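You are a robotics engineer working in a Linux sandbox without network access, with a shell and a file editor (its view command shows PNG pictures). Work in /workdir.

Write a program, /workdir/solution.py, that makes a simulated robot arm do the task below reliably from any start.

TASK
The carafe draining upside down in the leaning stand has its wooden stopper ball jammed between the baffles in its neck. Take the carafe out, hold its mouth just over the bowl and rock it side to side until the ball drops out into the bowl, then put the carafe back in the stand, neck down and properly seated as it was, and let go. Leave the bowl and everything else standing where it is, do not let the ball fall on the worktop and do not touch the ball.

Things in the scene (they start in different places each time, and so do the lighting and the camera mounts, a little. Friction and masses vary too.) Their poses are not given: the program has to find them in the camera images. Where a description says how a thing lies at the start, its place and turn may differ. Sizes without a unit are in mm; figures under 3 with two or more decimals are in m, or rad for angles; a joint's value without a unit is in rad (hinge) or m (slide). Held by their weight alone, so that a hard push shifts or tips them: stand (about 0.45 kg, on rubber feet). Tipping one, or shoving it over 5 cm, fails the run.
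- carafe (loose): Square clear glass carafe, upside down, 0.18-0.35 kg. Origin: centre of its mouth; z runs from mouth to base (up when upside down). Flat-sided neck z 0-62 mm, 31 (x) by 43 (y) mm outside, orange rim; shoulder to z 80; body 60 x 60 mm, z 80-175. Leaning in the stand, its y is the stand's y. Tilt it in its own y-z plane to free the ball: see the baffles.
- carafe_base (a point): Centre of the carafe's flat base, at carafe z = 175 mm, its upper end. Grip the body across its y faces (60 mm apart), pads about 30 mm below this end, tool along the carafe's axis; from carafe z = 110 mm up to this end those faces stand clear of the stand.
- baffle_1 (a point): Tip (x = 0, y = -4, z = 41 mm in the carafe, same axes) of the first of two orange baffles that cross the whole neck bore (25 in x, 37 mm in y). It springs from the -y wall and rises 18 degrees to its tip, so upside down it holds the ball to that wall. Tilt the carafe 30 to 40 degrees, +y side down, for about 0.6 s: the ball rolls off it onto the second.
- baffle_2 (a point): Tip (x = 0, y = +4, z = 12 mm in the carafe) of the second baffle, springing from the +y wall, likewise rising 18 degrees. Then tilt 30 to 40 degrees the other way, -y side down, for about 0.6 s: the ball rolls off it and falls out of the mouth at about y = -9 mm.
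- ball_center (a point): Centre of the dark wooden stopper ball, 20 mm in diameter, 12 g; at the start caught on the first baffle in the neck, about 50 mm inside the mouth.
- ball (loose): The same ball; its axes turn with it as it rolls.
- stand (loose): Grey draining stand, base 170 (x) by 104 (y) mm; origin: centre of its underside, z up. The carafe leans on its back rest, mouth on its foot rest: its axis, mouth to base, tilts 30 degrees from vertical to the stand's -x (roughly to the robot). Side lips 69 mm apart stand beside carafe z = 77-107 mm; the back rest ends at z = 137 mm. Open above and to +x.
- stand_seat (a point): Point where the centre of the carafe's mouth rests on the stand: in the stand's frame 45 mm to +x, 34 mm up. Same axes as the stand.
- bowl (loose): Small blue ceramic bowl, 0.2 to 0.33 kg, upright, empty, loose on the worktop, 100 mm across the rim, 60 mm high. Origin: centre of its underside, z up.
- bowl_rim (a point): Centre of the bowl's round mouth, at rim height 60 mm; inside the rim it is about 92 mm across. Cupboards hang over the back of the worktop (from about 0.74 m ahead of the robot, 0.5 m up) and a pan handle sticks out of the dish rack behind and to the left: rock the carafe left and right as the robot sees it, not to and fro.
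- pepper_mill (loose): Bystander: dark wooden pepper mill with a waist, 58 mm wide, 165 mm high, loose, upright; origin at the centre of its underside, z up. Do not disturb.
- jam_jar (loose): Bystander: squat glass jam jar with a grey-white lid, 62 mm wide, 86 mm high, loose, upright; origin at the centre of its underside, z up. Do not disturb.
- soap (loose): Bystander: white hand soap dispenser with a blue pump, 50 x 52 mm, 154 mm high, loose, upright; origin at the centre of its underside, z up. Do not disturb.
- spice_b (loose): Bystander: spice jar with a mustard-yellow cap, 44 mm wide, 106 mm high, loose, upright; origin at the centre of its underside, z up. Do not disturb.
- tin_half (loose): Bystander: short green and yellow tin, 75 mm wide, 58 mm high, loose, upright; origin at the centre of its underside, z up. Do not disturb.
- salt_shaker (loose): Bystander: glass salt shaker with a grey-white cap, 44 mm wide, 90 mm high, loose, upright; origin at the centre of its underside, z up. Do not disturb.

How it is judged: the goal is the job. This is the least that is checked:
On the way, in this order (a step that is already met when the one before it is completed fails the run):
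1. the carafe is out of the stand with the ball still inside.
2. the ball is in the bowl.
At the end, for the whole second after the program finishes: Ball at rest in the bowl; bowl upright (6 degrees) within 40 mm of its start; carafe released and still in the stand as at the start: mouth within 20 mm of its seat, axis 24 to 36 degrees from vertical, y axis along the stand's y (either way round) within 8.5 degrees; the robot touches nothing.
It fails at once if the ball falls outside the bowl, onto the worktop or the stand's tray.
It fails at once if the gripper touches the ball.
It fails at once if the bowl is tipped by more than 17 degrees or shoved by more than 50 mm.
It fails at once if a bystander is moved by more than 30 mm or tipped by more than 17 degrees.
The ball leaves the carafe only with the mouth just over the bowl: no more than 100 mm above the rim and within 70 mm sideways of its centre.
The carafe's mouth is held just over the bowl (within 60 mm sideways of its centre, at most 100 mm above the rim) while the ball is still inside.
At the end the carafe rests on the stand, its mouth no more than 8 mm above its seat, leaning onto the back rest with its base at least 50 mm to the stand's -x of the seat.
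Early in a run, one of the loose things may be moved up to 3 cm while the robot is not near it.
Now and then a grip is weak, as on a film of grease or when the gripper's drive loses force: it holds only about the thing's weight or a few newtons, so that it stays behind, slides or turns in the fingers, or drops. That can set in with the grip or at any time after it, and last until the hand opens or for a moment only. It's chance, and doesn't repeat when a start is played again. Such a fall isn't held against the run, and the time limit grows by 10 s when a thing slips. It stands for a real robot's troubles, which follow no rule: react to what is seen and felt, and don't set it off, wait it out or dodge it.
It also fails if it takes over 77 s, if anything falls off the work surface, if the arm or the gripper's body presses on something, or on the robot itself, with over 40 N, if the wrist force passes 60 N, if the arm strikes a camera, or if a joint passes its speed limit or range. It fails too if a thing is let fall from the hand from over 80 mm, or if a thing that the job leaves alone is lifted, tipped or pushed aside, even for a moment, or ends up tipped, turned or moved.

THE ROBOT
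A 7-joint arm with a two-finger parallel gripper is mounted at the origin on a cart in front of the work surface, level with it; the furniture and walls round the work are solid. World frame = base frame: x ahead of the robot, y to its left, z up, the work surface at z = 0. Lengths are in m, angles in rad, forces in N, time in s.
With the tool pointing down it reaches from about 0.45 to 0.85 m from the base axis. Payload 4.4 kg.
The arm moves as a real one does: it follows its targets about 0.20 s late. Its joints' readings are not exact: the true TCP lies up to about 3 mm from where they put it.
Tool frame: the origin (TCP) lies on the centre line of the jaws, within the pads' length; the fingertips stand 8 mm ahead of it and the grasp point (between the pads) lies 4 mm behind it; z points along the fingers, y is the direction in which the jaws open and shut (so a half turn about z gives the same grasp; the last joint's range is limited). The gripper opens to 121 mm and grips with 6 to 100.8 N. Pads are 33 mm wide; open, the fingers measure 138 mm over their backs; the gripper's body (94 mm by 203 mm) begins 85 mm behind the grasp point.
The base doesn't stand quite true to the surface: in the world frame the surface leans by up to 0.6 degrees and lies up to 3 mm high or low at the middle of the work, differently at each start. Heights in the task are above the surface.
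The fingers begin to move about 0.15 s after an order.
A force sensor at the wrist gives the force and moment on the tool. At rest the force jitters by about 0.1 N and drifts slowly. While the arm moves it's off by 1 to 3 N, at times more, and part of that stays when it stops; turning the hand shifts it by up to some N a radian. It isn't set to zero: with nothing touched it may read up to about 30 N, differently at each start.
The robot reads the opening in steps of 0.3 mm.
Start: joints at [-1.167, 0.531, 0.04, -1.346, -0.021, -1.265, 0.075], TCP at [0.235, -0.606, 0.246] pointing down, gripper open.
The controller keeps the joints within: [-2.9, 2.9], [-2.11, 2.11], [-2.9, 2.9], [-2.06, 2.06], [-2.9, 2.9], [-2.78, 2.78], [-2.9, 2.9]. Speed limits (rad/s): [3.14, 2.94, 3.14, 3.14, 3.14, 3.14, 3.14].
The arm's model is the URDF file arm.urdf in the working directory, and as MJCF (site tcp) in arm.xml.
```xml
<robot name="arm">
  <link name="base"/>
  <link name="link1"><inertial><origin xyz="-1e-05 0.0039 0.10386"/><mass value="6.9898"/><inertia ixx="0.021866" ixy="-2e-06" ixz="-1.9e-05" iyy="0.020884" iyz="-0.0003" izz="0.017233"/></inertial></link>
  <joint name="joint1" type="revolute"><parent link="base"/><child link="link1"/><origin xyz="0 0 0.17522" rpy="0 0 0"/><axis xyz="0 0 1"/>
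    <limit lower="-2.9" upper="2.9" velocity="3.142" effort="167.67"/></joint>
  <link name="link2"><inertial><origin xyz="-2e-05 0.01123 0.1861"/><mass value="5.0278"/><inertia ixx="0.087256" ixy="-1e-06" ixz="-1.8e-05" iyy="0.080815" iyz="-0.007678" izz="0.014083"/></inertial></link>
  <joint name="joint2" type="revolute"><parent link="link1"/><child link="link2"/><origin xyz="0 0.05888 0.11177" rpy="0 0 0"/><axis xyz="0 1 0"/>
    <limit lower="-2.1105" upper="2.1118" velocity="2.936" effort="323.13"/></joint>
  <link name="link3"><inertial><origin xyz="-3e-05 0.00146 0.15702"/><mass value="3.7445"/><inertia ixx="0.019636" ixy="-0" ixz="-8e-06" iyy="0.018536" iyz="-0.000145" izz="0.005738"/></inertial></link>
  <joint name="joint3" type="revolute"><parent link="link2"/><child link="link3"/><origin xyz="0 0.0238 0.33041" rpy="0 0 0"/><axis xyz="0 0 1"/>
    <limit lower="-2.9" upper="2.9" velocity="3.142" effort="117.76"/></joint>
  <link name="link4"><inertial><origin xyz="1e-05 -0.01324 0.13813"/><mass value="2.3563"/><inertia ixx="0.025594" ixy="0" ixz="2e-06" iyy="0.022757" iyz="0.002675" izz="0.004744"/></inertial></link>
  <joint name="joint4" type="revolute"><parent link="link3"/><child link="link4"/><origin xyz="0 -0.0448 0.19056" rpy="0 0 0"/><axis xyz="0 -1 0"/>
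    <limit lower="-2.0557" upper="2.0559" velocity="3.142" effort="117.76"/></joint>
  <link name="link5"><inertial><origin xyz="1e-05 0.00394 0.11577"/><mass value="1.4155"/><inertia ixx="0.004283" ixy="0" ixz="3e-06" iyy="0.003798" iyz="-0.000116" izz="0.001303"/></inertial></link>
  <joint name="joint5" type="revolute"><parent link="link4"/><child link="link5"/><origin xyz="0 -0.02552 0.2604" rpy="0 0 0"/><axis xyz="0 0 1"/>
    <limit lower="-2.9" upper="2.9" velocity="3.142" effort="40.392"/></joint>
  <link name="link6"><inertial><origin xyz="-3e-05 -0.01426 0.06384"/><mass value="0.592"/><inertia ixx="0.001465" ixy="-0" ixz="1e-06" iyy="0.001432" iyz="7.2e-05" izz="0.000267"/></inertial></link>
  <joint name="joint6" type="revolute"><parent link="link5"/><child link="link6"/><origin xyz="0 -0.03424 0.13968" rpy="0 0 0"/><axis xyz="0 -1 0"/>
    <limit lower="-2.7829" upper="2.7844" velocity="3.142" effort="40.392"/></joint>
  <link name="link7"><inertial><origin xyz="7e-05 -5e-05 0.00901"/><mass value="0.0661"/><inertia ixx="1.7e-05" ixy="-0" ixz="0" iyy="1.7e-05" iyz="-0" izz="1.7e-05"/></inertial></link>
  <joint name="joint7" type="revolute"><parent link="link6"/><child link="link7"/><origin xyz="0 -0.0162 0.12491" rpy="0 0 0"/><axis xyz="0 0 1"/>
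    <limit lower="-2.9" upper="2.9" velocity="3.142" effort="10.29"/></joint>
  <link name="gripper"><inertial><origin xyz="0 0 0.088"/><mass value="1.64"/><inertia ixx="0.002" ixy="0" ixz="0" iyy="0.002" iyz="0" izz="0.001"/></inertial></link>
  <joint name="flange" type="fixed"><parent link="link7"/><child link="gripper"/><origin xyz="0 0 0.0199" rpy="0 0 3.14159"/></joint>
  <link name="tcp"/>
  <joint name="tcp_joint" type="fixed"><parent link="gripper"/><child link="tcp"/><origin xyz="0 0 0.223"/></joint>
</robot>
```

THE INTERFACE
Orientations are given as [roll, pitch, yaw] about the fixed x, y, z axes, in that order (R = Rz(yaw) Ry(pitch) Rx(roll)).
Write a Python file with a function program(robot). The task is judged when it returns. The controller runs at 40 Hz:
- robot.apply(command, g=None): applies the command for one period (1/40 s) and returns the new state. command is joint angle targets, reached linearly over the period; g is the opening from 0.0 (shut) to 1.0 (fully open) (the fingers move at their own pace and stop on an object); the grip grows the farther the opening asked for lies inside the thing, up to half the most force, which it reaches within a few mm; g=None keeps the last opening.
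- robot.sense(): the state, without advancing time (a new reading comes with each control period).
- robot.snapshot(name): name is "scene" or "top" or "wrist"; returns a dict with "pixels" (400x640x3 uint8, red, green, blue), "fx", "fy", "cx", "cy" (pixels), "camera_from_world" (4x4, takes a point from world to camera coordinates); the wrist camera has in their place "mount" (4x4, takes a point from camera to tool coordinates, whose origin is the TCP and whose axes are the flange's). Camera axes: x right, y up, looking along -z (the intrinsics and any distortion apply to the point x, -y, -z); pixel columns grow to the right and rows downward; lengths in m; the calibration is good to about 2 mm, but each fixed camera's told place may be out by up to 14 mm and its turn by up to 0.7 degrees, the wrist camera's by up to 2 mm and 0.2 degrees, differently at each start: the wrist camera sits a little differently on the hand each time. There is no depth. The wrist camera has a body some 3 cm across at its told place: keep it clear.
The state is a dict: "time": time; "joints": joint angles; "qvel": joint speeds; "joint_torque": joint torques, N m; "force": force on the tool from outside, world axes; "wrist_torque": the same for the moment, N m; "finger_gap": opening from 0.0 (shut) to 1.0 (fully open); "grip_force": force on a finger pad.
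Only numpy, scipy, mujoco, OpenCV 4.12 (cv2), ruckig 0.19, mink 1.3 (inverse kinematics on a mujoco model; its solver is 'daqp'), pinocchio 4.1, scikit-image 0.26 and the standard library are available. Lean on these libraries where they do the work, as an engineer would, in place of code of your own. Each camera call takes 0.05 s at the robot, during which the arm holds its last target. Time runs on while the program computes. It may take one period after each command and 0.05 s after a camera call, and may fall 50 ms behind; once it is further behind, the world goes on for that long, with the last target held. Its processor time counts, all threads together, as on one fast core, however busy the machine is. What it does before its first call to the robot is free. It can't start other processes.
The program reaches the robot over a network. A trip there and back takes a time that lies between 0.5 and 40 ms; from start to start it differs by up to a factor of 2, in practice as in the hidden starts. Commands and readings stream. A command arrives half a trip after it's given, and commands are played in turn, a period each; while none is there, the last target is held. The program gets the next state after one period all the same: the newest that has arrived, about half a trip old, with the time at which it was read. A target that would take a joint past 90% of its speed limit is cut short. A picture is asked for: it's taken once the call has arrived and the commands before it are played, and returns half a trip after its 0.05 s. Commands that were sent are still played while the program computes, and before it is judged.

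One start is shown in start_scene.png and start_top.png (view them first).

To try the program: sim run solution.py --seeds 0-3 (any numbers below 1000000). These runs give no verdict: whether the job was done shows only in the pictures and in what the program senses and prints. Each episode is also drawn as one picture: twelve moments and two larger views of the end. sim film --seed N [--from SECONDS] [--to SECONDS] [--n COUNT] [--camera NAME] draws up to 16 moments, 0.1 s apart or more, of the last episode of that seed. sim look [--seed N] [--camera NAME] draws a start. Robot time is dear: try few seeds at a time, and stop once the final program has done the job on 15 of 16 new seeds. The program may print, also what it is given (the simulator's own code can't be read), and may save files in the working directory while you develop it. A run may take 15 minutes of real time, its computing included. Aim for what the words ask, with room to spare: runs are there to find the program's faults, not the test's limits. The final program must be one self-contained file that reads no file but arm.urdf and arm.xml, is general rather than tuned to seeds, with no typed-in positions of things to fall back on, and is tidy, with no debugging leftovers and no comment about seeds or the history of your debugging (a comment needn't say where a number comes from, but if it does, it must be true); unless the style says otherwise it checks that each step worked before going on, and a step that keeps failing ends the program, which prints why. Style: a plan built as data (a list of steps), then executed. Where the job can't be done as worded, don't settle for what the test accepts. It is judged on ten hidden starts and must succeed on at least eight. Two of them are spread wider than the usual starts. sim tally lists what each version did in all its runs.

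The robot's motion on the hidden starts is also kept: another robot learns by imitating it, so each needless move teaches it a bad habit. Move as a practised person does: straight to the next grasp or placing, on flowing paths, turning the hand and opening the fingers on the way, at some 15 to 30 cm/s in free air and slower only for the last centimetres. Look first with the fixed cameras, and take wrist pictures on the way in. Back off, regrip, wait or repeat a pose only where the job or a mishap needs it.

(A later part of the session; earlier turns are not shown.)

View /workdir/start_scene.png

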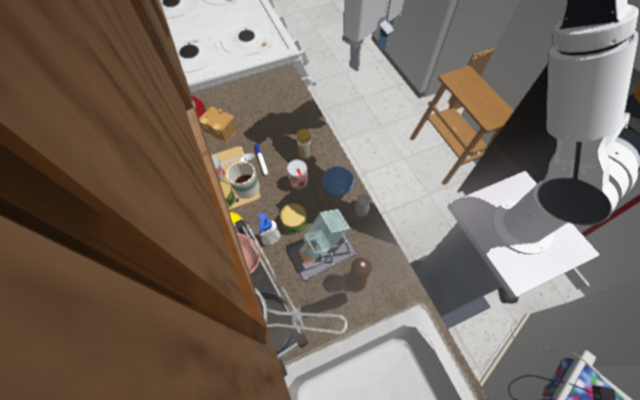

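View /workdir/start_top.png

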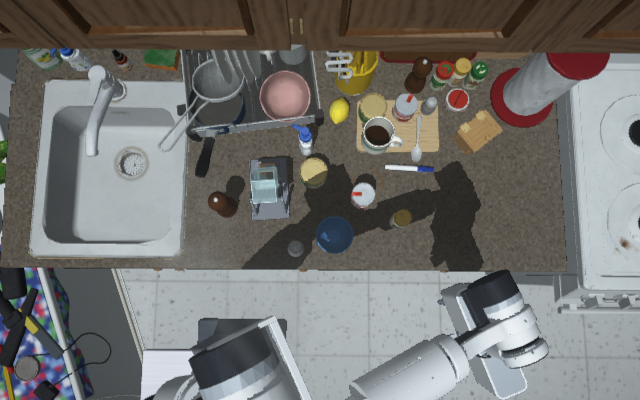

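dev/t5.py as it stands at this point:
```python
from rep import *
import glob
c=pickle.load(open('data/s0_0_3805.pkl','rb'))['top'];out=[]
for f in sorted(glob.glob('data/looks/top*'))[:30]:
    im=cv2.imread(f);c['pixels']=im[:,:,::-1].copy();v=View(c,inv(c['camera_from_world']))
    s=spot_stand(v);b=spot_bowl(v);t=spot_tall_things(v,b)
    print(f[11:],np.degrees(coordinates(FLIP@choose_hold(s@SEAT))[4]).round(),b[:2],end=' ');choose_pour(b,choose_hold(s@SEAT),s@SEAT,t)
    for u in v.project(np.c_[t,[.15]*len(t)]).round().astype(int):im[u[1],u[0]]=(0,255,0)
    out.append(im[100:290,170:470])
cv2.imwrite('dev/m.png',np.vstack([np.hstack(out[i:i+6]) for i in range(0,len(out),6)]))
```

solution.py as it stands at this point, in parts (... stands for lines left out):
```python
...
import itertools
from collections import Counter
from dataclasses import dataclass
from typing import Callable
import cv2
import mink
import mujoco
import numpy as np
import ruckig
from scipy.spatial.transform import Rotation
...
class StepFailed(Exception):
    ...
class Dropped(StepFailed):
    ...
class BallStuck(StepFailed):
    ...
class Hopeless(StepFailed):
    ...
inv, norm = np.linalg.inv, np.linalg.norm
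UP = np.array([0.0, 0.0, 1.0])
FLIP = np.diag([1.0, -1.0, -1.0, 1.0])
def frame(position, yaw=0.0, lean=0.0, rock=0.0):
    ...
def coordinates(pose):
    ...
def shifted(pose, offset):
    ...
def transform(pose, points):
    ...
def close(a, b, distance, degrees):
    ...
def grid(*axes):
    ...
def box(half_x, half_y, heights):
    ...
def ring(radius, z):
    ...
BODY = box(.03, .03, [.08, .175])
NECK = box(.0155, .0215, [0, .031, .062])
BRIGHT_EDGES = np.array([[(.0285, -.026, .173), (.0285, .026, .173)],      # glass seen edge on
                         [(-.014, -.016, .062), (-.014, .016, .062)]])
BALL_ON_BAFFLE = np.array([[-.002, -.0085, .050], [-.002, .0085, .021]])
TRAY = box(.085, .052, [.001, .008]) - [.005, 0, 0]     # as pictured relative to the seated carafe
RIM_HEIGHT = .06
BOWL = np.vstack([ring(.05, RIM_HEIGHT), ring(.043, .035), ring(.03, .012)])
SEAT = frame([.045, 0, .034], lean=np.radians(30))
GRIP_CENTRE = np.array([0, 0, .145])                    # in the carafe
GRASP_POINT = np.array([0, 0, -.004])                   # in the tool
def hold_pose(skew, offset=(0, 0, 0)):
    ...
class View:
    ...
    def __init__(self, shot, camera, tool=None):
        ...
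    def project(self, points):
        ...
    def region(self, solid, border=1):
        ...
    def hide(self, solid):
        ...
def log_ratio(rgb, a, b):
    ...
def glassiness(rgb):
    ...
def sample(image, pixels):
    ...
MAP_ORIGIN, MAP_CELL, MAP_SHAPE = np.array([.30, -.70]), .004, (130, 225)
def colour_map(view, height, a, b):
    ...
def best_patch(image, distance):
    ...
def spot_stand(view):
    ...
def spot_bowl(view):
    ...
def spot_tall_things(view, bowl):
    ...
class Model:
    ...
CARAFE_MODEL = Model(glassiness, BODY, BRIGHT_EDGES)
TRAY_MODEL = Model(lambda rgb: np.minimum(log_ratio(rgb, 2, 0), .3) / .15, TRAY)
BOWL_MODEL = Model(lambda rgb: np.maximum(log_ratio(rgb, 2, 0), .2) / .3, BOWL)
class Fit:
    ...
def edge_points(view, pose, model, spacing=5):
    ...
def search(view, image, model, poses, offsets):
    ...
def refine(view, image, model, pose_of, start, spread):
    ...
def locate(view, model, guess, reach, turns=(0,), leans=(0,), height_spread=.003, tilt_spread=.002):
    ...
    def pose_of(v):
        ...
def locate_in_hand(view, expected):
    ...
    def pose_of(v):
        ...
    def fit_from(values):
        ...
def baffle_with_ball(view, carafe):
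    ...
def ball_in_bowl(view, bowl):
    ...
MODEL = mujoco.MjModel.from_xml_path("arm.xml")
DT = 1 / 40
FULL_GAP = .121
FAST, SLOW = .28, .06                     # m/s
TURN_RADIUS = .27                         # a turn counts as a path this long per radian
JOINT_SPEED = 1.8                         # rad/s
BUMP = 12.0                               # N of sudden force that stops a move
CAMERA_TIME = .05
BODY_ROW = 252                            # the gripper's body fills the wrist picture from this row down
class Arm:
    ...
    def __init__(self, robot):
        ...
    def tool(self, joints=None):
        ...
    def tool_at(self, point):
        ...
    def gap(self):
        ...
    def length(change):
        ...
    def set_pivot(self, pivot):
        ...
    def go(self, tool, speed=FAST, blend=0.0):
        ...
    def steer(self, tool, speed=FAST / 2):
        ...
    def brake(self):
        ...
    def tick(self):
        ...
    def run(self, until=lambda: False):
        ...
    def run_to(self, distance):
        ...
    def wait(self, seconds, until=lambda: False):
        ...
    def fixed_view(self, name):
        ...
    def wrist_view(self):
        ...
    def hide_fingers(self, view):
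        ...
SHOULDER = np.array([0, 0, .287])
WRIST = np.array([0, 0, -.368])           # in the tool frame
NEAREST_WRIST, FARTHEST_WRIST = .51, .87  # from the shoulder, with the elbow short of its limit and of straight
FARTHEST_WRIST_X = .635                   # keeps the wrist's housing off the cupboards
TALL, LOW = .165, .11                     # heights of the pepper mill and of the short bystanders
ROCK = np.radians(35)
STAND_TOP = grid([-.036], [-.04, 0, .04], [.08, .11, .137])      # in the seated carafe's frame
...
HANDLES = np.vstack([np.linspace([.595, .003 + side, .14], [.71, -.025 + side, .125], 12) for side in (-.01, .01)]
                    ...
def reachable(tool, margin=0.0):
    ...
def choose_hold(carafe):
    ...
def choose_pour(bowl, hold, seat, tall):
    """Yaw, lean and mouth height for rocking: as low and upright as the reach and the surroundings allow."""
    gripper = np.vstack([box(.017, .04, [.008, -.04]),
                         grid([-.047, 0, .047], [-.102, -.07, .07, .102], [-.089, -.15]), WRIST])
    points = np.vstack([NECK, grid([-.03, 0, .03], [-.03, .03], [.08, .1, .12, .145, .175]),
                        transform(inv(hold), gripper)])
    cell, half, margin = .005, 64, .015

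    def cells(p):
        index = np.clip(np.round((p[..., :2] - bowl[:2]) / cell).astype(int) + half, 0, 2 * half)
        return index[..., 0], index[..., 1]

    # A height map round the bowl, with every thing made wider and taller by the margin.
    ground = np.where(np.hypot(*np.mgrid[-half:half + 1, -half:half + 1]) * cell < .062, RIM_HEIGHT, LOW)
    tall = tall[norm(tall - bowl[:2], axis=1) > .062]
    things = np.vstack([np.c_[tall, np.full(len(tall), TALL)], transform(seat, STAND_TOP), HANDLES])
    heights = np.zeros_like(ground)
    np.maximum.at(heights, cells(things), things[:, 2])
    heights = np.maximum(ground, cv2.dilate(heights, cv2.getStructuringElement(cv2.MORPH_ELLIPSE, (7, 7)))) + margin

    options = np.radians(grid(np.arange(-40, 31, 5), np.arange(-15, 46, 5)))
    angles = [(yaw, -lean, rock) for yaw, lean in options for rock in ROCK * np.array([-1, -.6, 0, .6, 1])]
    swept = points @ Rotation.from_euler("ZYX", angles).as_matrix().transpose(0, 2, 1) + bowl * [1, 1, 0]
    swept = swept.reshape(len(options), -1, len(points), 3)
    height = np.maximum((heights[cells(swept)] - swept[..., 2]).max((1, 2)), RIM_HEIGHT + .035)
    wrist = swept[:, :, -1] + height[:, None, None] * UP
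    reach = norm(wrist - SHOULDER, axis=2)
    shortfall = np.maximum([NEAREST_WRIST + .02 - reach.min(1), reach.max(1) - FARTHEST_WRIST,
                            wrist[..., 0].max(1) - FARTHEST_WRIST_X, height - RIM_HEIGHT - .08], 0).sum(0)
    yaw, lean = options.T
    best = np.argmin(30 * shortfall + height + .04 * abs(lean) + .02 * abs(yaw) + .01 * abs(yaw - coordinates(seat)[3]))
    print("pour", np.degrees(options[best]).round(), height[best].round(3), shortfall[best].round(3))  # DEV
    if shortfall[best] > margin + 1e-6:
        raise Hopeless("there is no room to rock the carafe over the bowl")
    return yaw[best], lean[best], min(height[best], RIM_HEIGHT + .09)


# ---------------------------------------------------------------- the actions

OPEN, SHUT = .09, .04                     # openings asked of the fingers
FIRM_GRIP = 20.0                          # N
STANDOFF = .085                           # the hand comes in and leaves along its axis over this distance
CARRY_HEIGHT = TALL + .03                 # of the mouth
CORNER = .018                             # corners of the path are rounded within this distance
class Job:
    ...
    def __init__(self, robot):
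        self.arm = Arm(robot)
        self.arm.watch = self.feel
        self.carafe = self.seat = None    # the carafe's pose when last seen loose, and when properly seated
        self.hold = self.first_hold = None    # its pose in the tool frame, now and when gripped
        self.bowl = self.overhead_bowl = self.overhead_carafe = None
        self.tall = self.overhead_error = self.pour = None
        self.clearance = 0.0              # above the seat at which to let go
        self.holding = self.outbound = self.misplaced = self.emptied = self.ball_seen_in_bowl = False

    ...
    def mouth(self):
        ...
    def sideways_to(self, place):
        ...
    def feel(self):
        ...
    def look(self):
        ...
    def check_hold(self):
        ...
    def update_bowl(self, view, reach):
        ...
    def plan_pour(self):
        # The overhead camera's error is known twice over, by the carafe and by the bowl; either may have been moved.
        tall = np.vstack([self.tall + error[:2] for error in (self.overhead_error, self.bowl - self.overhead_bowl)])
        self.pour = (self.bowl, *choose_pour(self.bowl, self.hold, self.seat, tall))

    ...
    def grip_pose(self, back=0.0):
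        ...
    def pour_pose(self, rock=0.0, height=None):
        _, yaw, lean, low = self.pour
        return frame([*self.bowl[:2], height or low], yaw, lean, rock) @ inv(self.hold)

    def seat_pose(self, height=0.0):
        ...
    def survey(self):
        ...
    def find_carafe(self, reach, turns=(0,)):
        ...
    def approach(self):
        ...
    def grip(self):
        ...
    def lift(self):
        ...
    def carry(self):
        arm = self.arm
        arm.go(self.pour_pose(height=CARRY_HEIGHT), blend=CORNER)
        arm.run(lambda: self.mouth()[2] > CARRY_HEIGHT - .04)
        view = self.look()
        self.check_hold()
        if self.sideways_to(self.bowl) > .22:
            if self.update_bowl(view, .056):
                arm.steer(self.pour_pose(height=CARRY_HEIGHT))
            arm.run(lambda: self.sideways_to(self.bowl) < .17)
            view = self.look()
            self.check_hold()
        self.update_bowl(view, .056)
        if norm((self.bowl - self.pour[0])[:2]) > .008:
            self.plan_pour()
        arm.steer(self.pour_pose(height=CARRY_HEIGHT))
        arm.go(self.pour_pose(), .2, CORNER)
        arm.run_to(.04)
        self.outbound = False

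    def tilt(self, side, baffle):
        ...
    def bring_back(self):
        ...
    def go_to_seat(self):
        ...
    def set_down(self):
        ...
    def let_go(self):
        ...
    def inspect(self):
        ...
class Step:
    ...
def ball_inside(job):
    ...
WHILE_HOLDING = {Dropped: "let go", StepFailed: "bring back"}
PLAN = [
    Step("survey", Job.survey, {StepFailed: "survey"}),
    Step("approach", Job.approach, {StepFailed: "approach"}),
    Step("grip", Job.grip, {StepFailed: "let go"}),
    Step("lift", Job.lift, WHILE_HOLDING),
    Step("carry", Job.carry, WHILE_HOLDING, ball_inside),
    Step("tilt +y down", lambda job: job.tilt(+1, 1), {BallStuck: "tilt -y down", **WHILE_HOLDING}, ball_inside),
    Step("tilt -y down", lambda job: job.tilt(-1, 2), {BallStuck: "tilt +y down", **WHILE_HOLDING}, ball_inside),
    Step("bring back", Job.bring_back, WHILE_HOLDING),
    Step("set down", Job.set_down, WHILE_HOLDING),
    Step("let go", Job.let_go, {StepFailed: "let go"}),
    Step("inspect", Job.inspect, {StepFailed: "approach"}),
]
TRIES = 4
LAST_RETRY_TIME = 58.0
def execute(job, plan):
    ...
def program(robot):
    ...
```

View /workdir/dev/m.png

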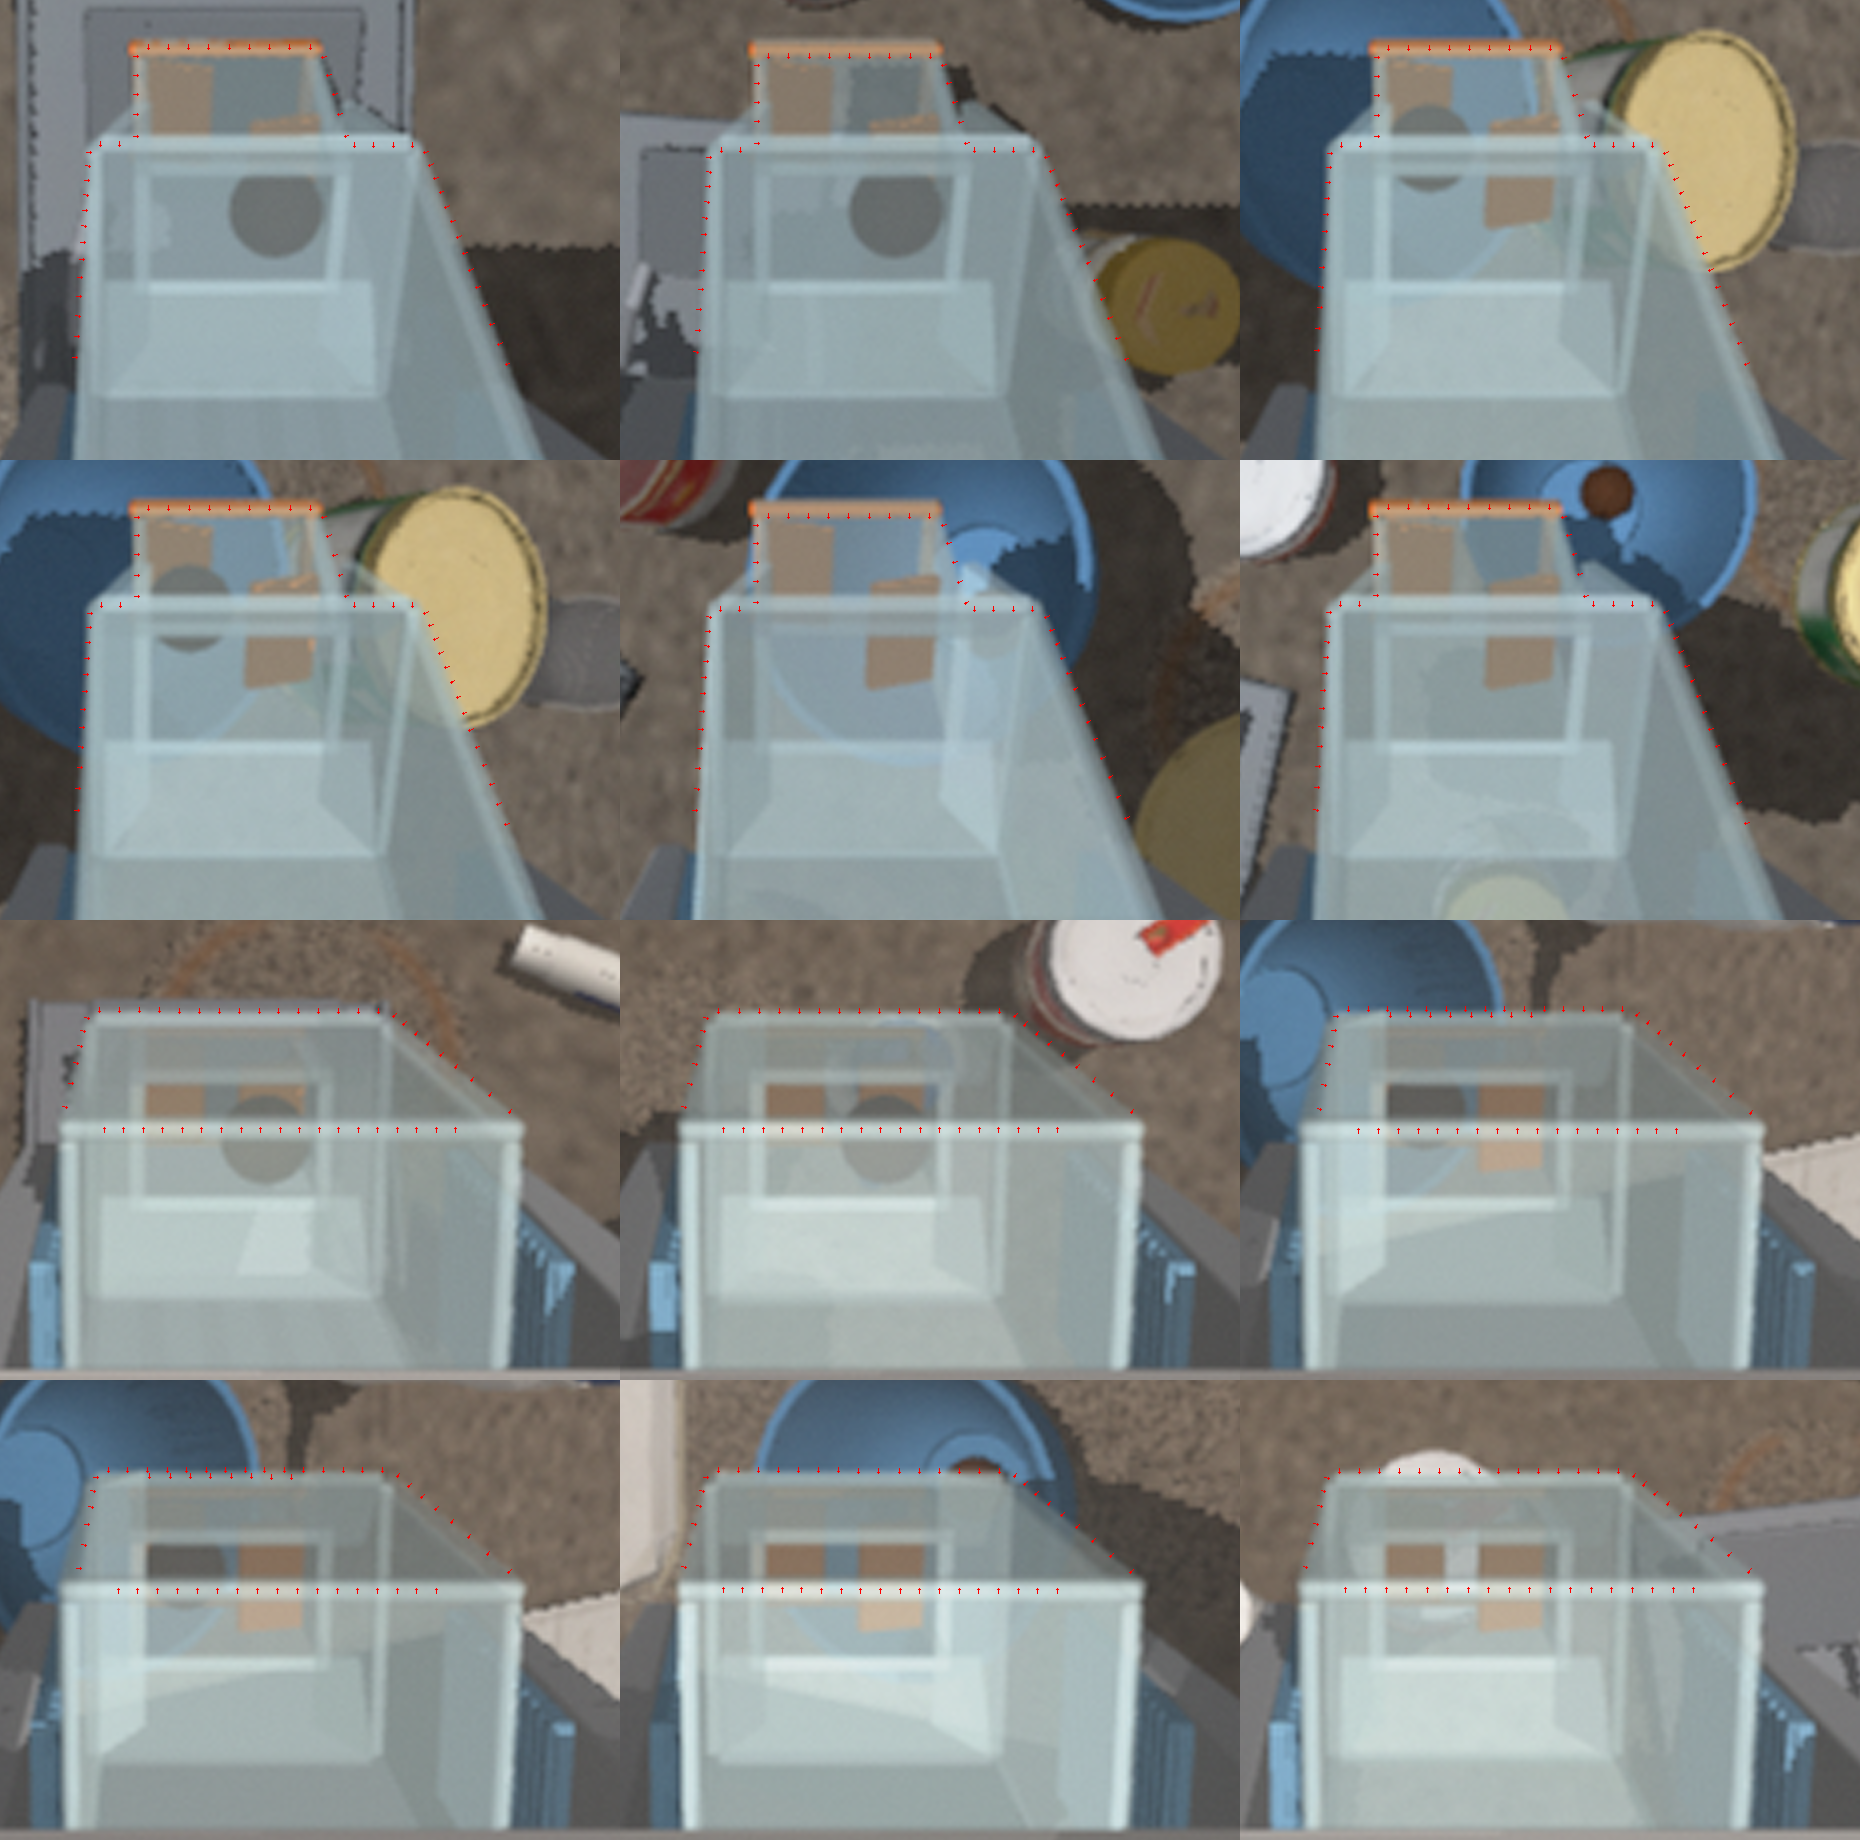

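```bash
cd /workdir; python3 - <<'E'
s=open('solution.py').read()
a=s.index('    swept = points @ Rotation');b=s.index('# ---------------------------------------------------------------- the actions')
s=s[:a]+'''    turned = points @ Rotation.from_euler("ZYX", angles).as_matrix().transpose(0, 2, 1)
    yaw, lean = options.T
    awkwardness = .04 * abs(lean) + .02 * abs(yaw) + .01 * abs(yaw - coordinates(seat)[3])
    choices = []
    for offset in np.array([[0, 0], [-.02, 0], [0, -.018], [-.016, -.016]]):
        swept = turned.reshape(len(options), -1, len(points), 3) + [*(bowl[:2] + offset), 0]
        height = np.maximum((heights[cells(swept)] - swept[..., 2]).max((1, 2)), RIM_HEIGHT + .035)
        wrist = swept[:, :, -1] + height[:, None, None] * UP
        reach = norm(wrist - SHOULDER, axis=2)
        shortfall = np.maximum([NEAREST_WRIST + .02 - reach.min(1), reach.max(1) - FARTHEST_WRIST,
                                wrist[..., 0].max(1) - FARTHEST_WRIST_X, height - RIM_HEIGHT - .075], 0).sum(0)
        cost = 30 * shortfall + height + awkwardness + norm(offset)
        k = cost.argmin()
        choices.append((cost[k], shortfall[k], frame([*offset, height[k]], yaw[k], lean[k])))
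        if shortfall[k] == 0 and height[k] < RIM_HEIGHT + .06:
            break
    _, shortfall, pose = min(choices, key=lambda choice: choice[0])
    print("pour", coordinates(pose)[:3].round(3), np.degrees(coordinates(pose)[3:5]).round(), shortfall.round(3))  # DEV
    if shortfall > .021:
        raise Hopeless("there is no room to rock the carafe over the bowl")
    return pose


'''+s[b:]
s=s.replace('"""Yaw, lean and mouth height for rocking: as low and upright as the reach and the surroundings allow."""','"""The carafe\'s pose for rocking, relative to the bowl: as low, central and upright as reach and room allow."""')
s=s.replace('''        self.pour = (self.bowl, *choose_pour(self.bowl, self.hold, self.seat, tall))''','''        self.pour, self.planned_bowl = choose_pour(self.bowl, self.hold, self.seat, tall), self.bowl''')
s=s.replace('''        _, yaw, lean, low = self.pour
        return frame([*self.bowl[:2], height or low], yaw, lean, rock) @ inv(self.hold)''','''        x, y, z, yaw, lean, _ = coordinates(shifted(self.pour, self.bowl * [1, 1, 0]))
        return frame([x, y, height or z], yaw, lean, rock) @ inv(self.hold)''')
s=s.replace("self.pour[0])[:2])","self.planned_bowl)[:2])").replace("self.overhead_error = self.pour = None","self.overhead_error = self.pour = self.planned_bowl = None")
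open('solution.py','w').write(s)
E
python3 dev/t5.py | awk 'NR==13||NR>26'
```

View /workdir/dev/m.png

```text
top_20.png -0.0 [ 0.628 -0.148] pour [-0.02   0.     0.137] [ 0. 20.] 0.002
top_6.png 18.0 [ 0.668 -0.26 ] pour [0.    0.    0.118] [ 5. 25.] 0.0
top_7.png 13.0 [ 0.576 -0.004] pour [-0.02   0.     0.095] [0. 5.] 0.0
top_8.png 16.0 [ 0.468 -0.416] pour [0.    0.    0.095] [-10.  10.] 0.0
top_9.png -0.0 [ 0.608 -0.068] pour [0.    0.    0.113] [10. 10.] 0.0
```

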